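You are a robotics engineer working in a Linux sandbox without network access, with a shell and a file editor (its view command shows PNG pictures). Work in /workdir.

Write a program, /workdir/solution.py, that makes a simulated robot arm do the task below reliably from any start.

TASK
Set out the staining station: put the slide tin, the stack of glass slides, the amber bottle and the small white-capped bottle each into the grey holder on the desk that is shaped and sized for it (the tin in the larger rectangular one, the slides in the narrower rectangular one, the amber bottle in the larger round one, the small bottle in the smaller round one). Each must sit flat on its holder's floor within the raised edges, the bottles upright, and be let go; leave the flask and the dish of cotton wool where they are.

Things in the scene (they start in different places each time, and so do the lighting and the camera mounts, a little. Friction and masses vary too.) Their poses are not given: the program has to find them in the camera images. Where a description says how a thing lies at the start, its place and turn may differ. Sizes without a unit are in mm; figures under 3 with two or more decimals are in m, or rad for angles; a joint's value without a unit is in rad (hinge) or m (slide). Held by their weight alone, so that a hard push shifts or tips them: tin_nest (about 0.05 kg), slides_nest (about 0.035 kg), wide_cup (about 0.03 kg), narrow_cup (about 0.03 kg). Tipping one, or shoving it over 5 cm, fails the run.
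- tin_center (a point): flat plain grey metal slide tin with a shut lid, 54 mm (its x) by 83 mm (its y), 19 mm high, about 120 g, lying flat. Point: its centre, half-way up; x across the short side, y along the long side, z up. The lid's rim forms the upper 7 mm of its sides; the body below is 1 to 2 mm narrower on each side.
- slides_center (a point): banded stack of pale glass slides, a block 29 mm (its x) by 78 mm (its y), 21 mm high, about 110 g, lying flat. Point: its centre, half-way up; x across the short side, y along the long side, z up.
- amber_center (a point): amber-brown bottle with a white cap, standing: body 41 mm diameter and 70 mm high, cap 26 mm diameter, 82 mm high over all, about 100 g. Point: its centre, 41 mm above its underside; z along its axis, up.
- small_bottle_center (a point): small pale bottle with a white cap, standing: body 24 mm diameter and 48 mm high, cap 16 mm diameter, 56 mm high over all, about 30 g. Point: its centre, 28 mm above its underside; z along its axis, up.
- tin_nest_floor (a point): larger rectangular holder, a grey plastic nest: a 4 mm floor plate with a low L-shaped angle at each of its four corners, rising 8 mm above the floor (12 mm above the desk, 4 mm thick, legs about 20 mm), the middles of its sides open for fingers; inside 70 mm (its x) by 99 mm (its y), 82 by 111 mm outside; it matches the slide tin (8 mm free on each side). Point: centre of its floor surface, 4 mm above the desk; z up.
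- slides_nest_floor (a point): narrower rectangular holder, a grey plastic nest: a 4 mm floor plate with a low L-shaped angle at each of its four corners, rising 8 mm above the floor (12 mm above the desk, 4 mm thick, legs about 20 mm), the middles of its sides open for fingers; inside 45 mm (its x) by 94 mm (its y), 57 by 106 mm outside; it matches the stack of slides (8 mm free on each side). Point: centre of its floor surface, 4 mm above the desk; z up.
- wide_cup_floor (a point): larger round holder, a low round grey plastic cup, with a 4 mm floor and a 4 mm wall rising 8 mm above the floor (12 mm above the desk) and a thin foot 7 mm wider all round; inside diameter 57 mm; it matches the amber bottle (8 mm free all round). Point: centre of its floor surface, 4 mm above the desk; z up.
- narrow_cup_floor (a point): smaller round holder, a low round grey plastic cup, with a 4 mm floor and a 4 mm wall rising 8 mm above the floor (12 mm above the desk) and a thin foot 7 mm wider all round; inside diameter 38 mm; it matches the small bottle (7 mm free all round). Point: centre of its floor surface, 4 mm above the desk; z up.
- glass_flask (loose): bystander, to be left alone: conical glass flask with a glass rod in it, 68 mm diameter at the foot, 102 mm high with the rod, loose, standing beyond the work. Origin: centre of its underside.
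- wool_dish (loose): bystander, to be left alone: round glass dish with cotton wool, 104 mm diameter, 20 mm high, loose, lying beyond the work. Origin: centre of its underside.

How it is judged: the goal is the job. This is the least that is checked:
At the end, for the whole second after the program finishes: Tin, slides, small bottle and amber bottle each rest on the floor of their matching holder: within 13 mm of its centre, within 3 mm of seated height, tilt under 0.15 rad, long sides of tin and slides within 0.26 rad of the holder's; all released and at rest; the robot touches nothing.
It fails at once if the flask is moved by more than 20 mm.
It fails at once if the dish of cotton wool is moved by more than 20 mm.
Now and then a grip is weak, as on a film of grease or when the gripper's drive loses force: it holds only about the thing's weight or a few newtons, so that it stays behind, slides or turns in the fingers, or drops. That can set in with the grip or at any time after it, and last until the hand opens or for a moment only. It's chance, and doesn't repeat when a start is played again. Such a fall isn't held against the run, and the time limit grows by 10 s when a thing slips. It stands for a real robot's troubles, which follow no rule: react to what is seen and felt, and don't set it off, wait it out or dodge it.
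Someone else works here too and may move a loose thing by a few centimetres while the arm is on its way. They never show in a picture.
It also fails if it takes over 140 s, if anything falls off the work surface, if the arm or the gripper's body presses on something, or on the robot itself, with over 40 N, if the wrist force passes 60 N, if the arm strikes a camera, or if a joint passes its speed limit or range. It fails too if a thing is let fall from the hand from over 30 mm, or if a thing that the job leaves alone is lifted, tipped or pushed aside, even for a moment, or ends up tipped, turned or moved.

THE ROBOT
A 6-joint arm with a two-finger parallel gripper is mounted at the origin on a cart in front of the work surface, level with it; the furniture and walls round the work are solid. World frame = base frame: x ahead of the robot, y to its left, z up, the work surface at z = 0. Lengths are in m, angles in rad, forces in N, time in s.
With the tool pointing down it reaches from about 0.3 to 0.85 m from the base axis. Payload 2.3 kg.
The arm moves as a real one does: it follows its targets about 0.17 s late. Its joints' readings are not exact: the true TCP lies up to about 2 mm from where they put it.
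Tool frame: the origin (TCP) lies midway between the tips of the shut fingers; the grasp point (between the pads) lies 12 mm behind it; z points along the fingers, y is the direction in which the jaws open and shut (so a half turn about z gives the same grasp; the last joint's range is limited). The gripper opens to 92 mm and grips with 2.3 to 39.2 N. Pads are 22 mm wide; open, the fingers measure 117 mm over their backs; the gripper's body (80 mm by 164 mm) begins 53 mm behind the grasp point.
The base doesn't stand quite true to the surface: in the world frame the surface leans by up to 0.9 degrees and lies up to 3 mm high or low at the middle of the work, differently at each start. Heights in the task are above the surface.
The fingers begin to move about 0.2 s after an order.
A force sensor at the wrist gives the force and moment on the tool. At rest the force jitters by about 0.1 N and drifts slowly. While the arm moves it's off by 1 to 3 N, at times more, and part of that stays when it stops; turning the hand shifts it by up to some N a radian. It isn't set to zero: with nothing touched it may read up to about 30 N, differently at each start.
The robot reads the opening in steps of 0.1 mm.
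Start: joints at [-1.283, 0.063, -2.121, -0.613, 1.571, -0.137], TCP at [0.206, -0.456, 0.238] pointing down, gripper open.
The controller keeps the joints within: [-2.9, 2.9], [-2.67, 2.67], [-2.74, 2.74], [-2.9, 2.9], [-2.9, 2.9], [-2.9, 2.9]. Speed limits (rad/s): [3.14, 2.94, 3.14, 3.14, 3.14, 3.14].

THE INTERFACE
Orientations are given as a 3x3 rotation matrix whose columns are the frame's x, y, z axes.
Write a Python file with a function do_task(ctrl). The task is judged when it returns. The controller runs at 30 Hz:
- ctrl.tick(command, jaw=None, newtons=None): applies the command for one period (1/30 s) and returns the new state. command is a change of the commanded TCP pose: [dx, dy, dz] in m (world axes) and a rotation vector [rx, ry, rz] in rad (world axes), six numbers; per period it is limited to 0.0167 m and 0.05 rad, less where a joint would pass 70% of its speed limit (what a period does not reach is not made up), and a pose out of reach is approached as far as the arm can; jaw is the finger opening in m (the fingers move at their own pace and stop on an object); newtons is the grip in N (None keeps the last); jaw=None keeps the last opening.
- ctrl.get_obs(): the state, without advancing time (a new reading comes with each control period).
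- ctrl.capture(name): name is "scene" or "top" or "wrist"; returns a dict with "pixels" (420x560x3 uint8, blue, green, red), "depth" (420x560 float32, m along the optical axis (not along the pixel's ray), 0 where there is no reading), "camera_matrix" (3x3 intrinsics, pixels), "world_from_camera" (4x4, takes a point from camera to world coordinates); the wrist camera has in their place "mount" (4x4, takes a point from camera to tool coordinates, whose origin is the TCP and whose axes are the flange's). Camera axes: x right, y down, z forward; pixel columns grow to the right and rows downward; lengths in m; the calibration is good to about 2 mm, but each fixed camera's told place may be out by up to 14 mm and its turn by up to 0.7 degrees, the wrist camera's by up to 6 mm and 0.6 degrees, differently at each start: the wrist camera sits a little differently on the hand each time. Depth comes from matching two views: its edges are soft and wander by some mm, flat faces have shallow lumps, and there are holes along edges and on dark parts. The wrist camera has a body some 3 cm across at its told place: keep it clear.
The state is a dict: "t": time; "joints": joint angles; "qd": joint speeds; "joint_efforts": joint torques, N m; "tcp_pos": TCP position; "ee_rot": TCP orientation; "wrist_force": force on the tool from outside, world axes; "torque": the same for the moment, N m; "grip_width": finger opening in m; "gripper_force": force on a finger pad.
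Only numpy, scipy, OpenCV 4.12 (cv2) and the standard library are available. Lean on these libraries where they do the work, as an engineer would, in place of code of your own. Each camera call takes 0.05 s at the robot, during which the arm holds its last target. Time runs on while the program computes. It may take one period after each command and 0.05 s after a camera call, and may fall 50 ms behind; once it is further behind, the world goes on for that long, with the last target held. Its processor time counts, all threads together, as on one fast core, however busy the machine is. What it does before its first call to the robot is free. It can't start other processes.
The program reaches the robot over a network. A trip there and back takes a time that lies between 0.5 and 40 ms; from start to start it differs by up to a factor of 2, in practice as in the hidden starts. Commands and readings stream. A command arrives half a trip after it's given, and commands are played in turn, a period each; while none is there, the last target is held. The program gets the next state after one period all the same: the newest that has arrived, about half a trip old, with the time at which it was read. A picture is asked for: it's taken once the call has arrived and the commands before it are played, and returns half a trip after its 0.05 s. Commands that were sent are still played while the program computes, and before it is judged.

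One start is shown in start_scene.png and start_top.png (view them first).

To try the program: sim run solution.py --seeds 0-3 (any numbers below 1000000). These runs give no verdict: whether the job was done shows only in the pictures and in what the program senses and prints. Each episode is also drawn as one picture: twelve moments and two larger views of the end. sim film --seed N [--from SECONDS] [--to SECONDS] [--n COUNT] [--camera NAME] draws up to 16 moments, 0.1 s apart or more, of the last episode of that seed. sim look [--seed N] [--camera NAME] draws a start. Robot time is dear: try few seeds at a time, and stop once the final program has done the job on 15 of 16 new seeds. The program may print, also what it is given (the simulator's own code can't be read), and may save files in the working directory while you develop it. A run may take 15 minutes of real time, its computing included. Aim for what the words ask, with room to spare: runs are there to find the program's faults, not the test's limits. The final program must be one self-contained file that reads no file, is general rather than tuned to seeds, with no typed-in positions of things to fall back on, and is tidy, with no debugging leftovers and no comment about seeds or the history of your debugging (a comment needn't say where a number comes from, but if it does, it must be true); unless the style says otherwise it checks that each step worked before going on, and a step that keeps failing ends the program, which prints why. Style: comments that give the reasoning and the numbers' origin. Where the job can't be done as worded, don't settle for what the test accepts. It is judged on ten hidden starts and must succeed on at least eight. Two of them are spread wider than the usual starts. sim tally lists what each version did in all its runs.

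View /workdir/start_scene.png

View /workdir/start_top.png

```bash
cd /workdir; ls -la; sim --help; sim run --help; sim look --help; sim film --help; nproc; python3 -c "import numpy,scipy,cv2;print(numpy.__version__,scipy.__version__,cv2.__version__)"
```

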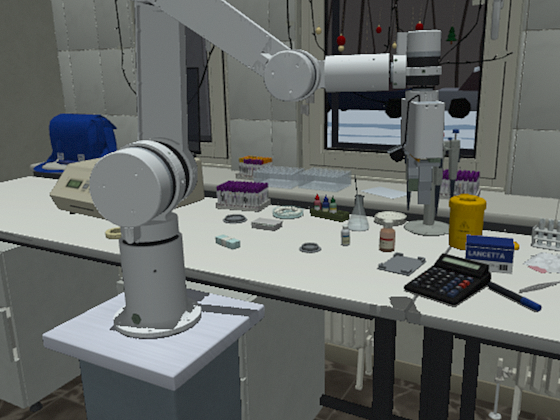

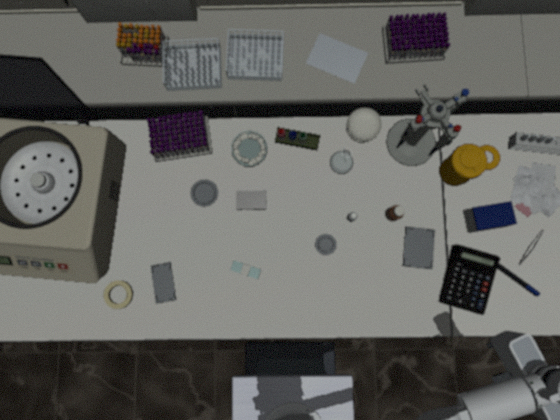

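```text
total 756
drwxr-xr-x  3 agent agent   4096 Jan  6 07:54 .
drwxr-xr-x 23 root  root    4096 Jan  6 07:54 ..
drwxr-xr-x  2 agent agent   4096 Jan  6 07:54 pics
-rw-r--r--  1 agent agent 361776 Jan  1  1970 start_scene.png
-rw-r--r--  1 agent agent 393244 Jan  1  1970 start_top.png
usage: sim [-h] {run,look,film,tally} ...

positional arguments:
  {run,look,film,tally}

options:
  -h, --help            show this help message and exit
usage: sim run [-h] [--seeds SEEDS] [--film] program

positional arguments:
  program

options:
  -h, --help     show this help message and exit
  --seeds SEEDS
  --film
usage: sim look [-h] [--seed SEED] [--camera CAMERA]

options:
  -h, --help       show this help message and exit
  --seed SEED
  --camera CAMERA
usage: sim film [-h] [--seed SEED] [--from START] [--to STOP] [--n N]
                [--camera CAMERA]

options:
  -h, --help       show this help message and exit
  --seed SEED
  --from START
  --to STOP
  --n N
  --camera CAMERA
4
2.3.5 1.16.1 4.12.0
```

```bash
cd /workdir; for s in 1 2 3 4 5 6; do sim look --seed $s --camera top; done; sim look --seed 1 --camera wrist; ls pics
mkdir -p data
cat > probe.py <<'E'
import numpy as np, pickle, time
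def do_task(ctrl):
    o=ctrl.get_obs(); print(o)
    d={}
    for n in ("top","scene","wrist"):
        c=ctrl.capture(n); d[n]=c
        print(n,{k:v for k,v in c.items() if k not in("pixels","depth")})
    d['obs']=o
    pickle.dump(d,open('data/p_%d.pkl'%int(time.time()*10),'wb'))
E
sim run probe.py --seeds 0; ls data
```

```text
picture: /workdir/pics/look_1.png
picture: /workdir/pics/look_2.png
picture: /workdir/pics/look_3.png
picture: /workdir/pics/look_4.png
picture: /workdir/pics/look_5.png
picture: /workdir/pics/look_6.png
picture: /workdir/pics/look_7.png
look_1.png
look_2.png
look_3.png
look_4.png
look_5.png
look_6.png
look_7.png
seed 0: ran (1.52 s)
  peaks (forces smoothed over 0.04 s; joint_speed as a share of its limit): {'wrist_N': 0.01, 'joint_speed': 0.0}
  printed:
    {'t': 0.0, 'joints': array([-1.28301271,  0.06341183, -2.12151236, -0.61255643,  1.57080086,
           -0.13704073]), 'qd': array([ 4.29660943e-04, -1.53699273e-04, -4.40238422e-04, -1.34324138e-03,
           -7.95544664e-04, -4.70807881e-06]), 'joint_efforts': array([-6.38530592e-02, -1.80826592e+01,  1.37723696e+01, -3.72002668e+00,
           -5.11709265e-03,  6.51163513e-03]), 'tcp_pos': array([ 0.2059354 , -0.45508373,  0.23792797]), 'ee_rot': array([[ 4.12160404e-01, -9.11111193e-01, -4.41673365e-04],
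           [-9.11109972e-01, -4.12160582e-01,  1.50809474e-03],
           [-1.55608235e-03, -2.19163931e-04, -9.99998765e-01]]), 'wrist_force': array([  5.45040055,  10.63106354, -17.81694353]), 'torque': array([ 0.33770112, -0.0144245 ,  0.09532286]), 'gripper_force': 0.0, 'grip_width': 0.09177}
    top {'camera_matrix': array([[496.06733698,   0.        , 277.14880678],
           [  0.        , 496.06733698, 212.95794475],
           [  0.        ,   0.        ,   1.        ]]), 'world_from_camera': array([[-0.00305888, -0.98981131,  0.14235243,  0.38411877],
           [-0.99997171,  0.00400598,  0.00636709,  0.02869087],
           [-0.00687247, -0.14232893, -0.98979556,  1.36362675],
           [ 0.        ,  0.        ,  0.        ,  1.        ]])}
    scene {'camera_matrix': array([[538.25730922,   0.        , 276.0394974 ],
           [  0.        , 538.25730922, 211.94964861],
           [  0.        ,   0.        ,   1.        ]]), 'world_from_camera': array([[ 0.46362348, -0.2616253 ,  0.84652553, -0.75808638],
           [-0.88489952, -0.0884257 ,  0.45731143, -0.70620539],
           [-0.04478962, -0.96111035, -0.27250833,  0.47957965],
           [ 0.        ,  0.        ,  0.        ,  1.        ]])}
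    wrist {'camera_matrix': array([[293.02240186,   0.        , 279.80949187],
           [  0.        , 293.02240186, 207.81237732],
           [  0.        ,   0.        ,   1.        ]]), 'mount': array([[ 4.69749457e-04, -9.59483534e-01, -2.81764313e-01,
             7.70514653e-02],
           [ 9.99998887e-01,  8.49663416e-04, -1.22616352e-03,
            -8.95141049e-03],
           [ 1.41588854e-03, -2.81763423e-01,  9.59482865e-01,
            -1.52806626e-01],
           [ 0.00000000e+00,  0.00000000e+00,  0.00000000e+00,
             1.00000000e+00]])}
1 run
p_17992221840.pkl
```

```bash
cd /workdir; python3 -c "
import cv2,numpy as np,pickle,glob
im=[cv2.imread('pics/look_%d.png'%i) for i in range(1,7)]
print(im[0].shape)
cv2.imwrite('m.png',np.vstack([np.hstack(im[0:2]),np.hstack(im[2:4]),np.hstack(im[4:6])]))
d=pickle.load(open(glob.glob('data/p_*')[0],'rb'))
c=d['top'];K=c['camera_matrix'];T=c['world_from_camera'];D=c['depth']
v,u=np.mgrid[:420,:560]
P=np.stack([(u-K[0,2])/K[0,0]*D,(v-K[1,2])/K[1,1]*D,D],-1)@T[:3,:3].T+T[:3,3]
h=cv2.applyColorMap(np.clip((P[...,2]+.02)/.1*255,0,255).astype('uint8'),cv2.COLORMAP_JET);h[D==0]=0
cv2.imwrite('h.png',cv2.resize(np.vstack([c['pixels'][100:350,80:500],h[100:350,80:500]]),None,fx=2.5,fy=2.5))
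"
```

View /workdir/m.png

View /workdir/h.png

View /workdir/pics/look_7.png

```text
(420, 560, 3)
```

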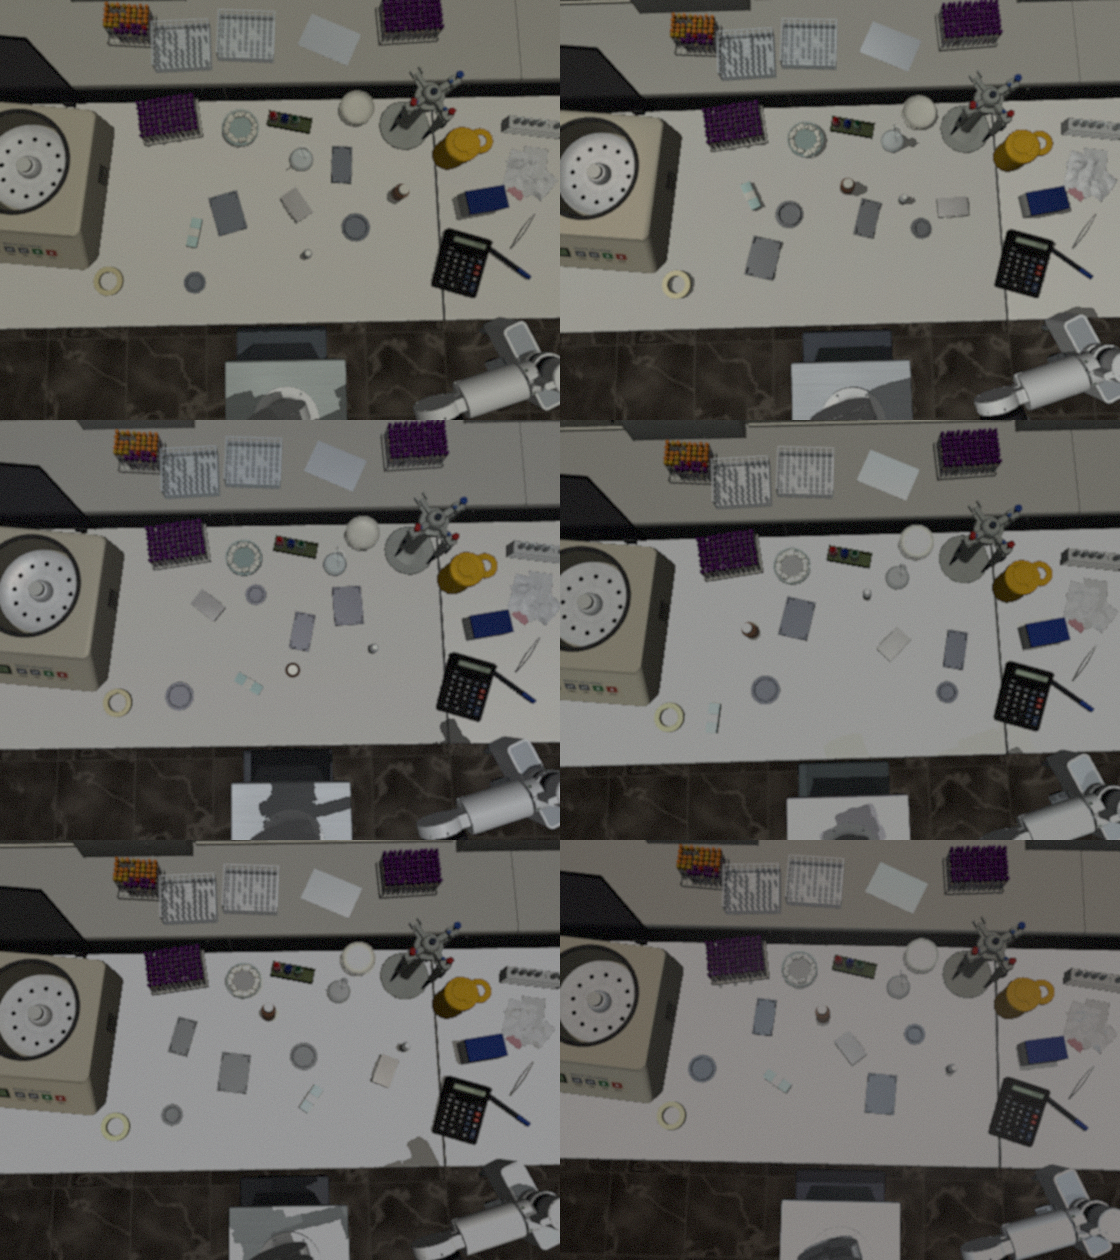

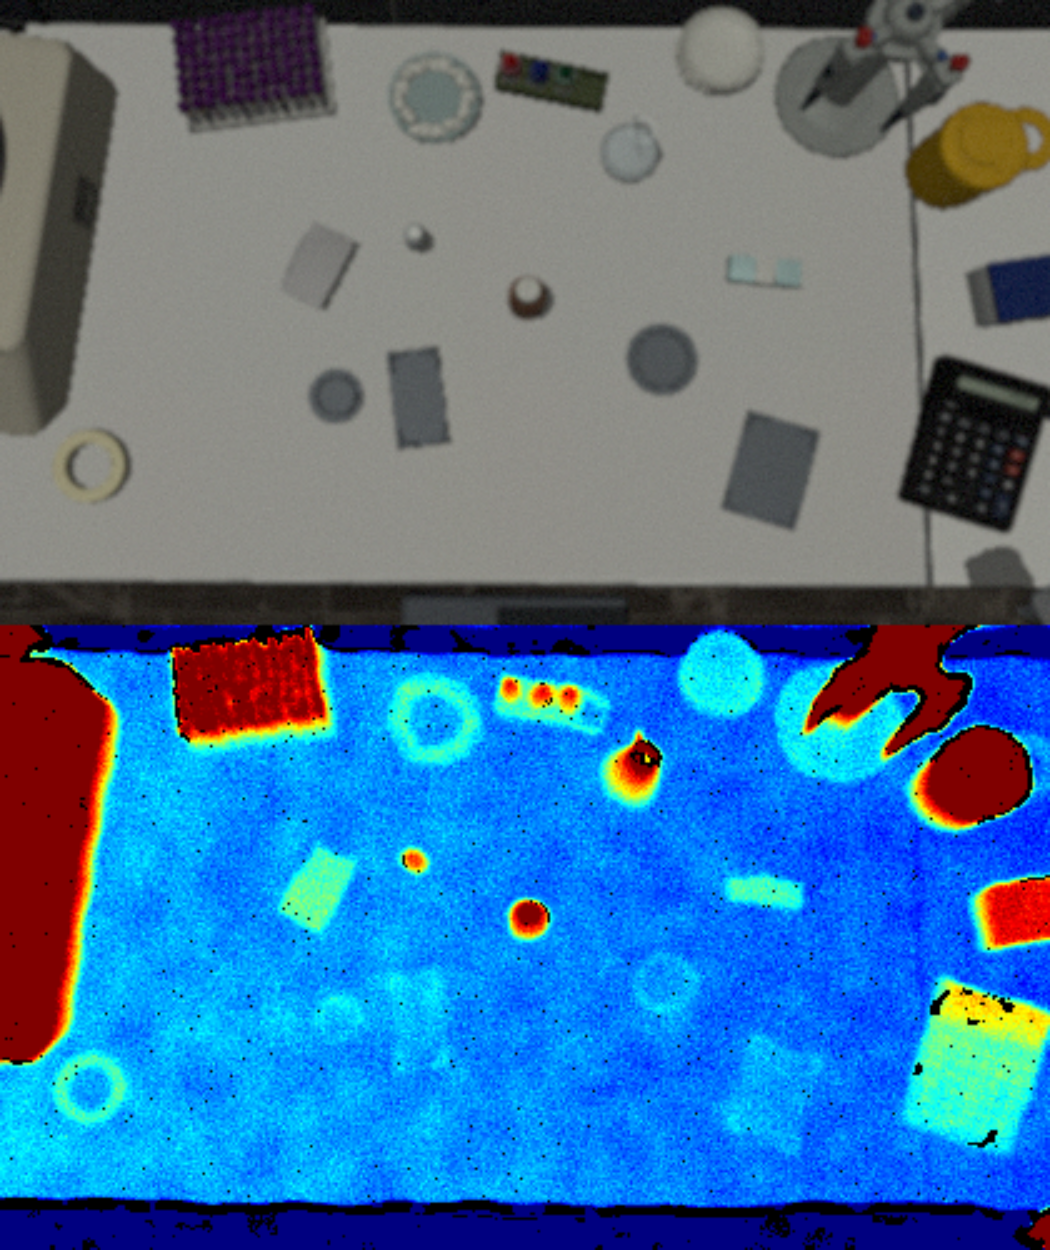

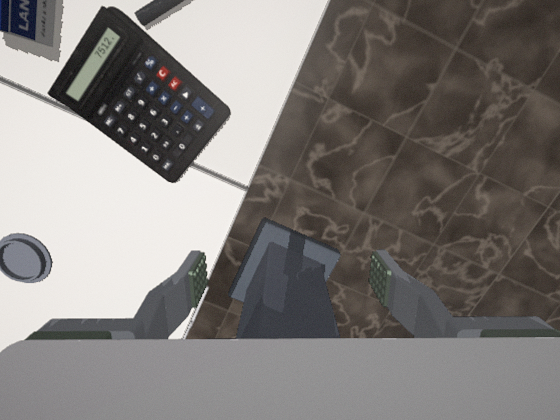

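```bash
cd /workdir; rm data/*; cat > probe.py <<'E'
import numpy as np, pickle, time
from scipy.spatial.transform import Rotation as Ro
def down(y): return np.array([[np.cos(y),np.sin(y),0],[np.sin(y),-np.cos(y),0],[0,0,-1.]])
def do_task(ctrl):
    o=ctrl.get_obs(); P=o['tcp_pos'].copy(); R=o['ee_rot'].copy()
    log=[];d={'top':[ctrl.capture('top') for i in range(4)],'w':[]}
    def go(p,Rt,jaw=None):
        nonlocal P,R
        p=np.array(p);dp=p-P;rv=Ro.from_matrix(Rt@R.T).as_rotvec()
        n=int(30*max(np.linalg.norm(dp)/.2,np.linalg.norm(rv)/.75,.5))
        s=np.linspace(0,1,n+1);s=s**3*(10-15*s+6*s*s)
        for k in np.diff(s):
            P=P+dp*k
            log.append((P,ctrl.tick(np.r_[dp*k,rv*k],jaw)))
        R=Rt
        for i in range(15): log.append((P,ctrl.tick(np.zeros(6),jaw)))
        c=ctrl.capture('wrist');c['obs']=ctrl.get_obs();d['w'].append(c)
        print(p,(c['obs']['tcp_pos']-p).round(4),Ro.from_matrix(c['obs']['ee_rot']@R.T).as_rotvec().round(4),c['obs']['joints'].round(2),c['obs']['wrist_force'].round(1))
    go([.45,-.17,.23],down(0))
    go([.45,.17,.23],down(0))
    go([.45,.17,.12],down(0))
    go([.5,.0,.12],down(1.5))
    go([.5,.0,.12],down(0),0.0)
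    go([.5,-.1,.12],down(-1.5),.05)
    d['log']=log
    pickle.dump(d,open('data/p_%d.pkl'%int(time.time()*10),'wb'))
E
sim run probe.py --seeds 1-3; ls data
```

```text
seed 1: ran (15.26 s)
  peaks (forces smoothed over 0.04 s; joint_speed as a share of its limit): {'wrist_N': 1.43, 'joint_speed': 0.54}
  printed:
    [ 0.45 -0.17  0.23] [-0.     -0.0006  0.0006] [-0.0003 -0.0014 -0.0004] [-0.51  0.03 -2.19 -0.65  1.57 -0.5 ] [ 3.4 -4.8 -4.4]
    [0.45 0.17 0.23] [ 0.0002 -0.0007  0.0007] [-0.     -0.002  -0.0005] [ 0.22  0.03 -2.19 -0.65  1.57  0.22] [ 3.4 -5.2 -4.5]
    [0.45 0.17 0.12] [ 0.0009 -0.0002  0.0024] [ 0.0006 -0.0053  0.0002] [ 0.22  0.32 -2.34 -1.09  1.57  0.22] [ 3.4 -4.9 -4.5]
    [0.5  0.   0.12] [ 0.0001 -0.0004  0.0005] [ 0.0014 -0.0003  0.0001] [-0.14  0.36 -2.27 -1.06  1.57 -1.64] [-2.2 -1.1 -4.7]
    [0.5  0.   0.12] [ 0.0002 -0.0008  0.0006] [-0.0001 -0.0015 -0.0006] [-0.14  0.36 -2.27 -1.07  1.57 -0.14] [ 3.6 -4.8 -4.5]
    [ 0.5  -0.1   0.12] [ 0.0001 -0.0004  0.0006] [-0.0016 -0.      0.0001] [-0.33  0.38 -2.24 -1.05  1.57  1.17] [  0.2 -10.6  -4.7]
seed 2: ran (15.19 s)
  peaks (forces smoothed over 0.04 s; joint_speed as a share of its limit): {'wrist_N': 1.41, 'joint_speed': 0.54}
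  printed:
    [ 0.45 -0.17  0.23] [-0.     -0.0006  0.0006] [-0.0003 -0.0015 -0.0004] [-0.51  0.03 -2.19 -0.65  1.57 -0.5 ] [ -0.6  -2.  -15.4]
    [0.45 0.17 0.23] [ 0.0002 -0.0007  0.0007] [-0.     -0.002  -0.0005] [ 0.22  0.03 -2.19 -0.65  1.57  0.22] [ -0.5  -2.3 -15.4]
    [0.45 0.17 0.12] [ 0.0009 -0.0002  0.0024] [ 0.0007 -0.0053  0.0002] [ 0.22  0.32 -2.34 -1.09  1.57  0.22] [ -0.6  -2.  -15.2]
    [0.5  0.   0.12] [ 0.0001 -0.0004  0.0005] [ 0.0014 -0.0003  0.0002] [-0.14  0.36 -2.27 -1.06  1.57 -1.64] [ -2.9  -1.7 -15.4]
    [0.5  0.   0.12] [ 0.0002 -0.0008  0.0006] [-0.0001 -0.0016 -0.0006] [-0.14  0.36 -2.27 -1.07  1.57 -0.14] [ -0.7  -2.  -15.1]
    [ 0.5  -0.1   0.12] [ 0.0001 -0.0004  0.0006] [-0.0015  0.      0.    ] [-0.33  0.38 -2.24 -1.05  1.57  1.17] [ -0.8  -4.4 -15.3]
seed 3: ran (15.22 s)
  peaks (forces smoothed over 0.04 s; joint_speed as a share of its limit): {'wrist_N': 1.42, 'joint_speed': 0.54}; upsets: ['tin was moved 25 mm at 4.4 s']
  printed:
    [ 0.45 -0.17  0.23] [-0.     -0.0007  0.0008] [-0.0004 -0.002  -0.0005] [-0.51  0.03 -2.19 -0.65  1.57 -0.5 ] [3.3 0.1 0.2]
    [0.45 0.17 0.23] [ 0.0002 -0.0007  0.0009] [-0.0002 -0.0025 -0.0005] [ 0.22  0.03 -2.19 -0.65  1.57  0.22] [3.3 0.2 0.1]
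    [0.45 0.17 0.12] [ 0.0009 -0.0003  0.0027] [ 0.0005 -0.0058  0.0001] [ 0.22  0.32 -2.34 -1.09  1.57  0.22] [ 3.3 -0.1  0.1]
    [0.5  0.   0.12] [ 0.0001 -0.0004  0.0008] [ 0.0018 -0.0005  0.0001] [-0.14  0.36 -2.27 -1.06  1.57 -1.64] [ 2.6 -1.5  0. ]
    [0.5  0.   0.12] [ 0.0002 -0.0007  0.0008] [-0.0003 -0.002  -0.0004] [-0.14  0.36 -2.28 -1.07  1.57 -0.14] [ 3.2  0.2 -0. ]
    [ 0.5  -0.1   0.12] [ 0.0001 -0.0004  0.0008] [-0.0021  0.      0.0001] [-0.33  0.38 -2.24 -1.05  1.57  1.17] [ 5.3 -0.3  0.1]
seed 1 drawn, picture: /workdir/pics/film_4_1.png
seed 2 drawn, picture: /workdir/pics/film_4_2.png
seed 3 drawn, picture: /workdir/pics/film_4_3.png
3 run
p_17992222523.pkl
p_17992222525.pkl
p_17992222533.pkl
```

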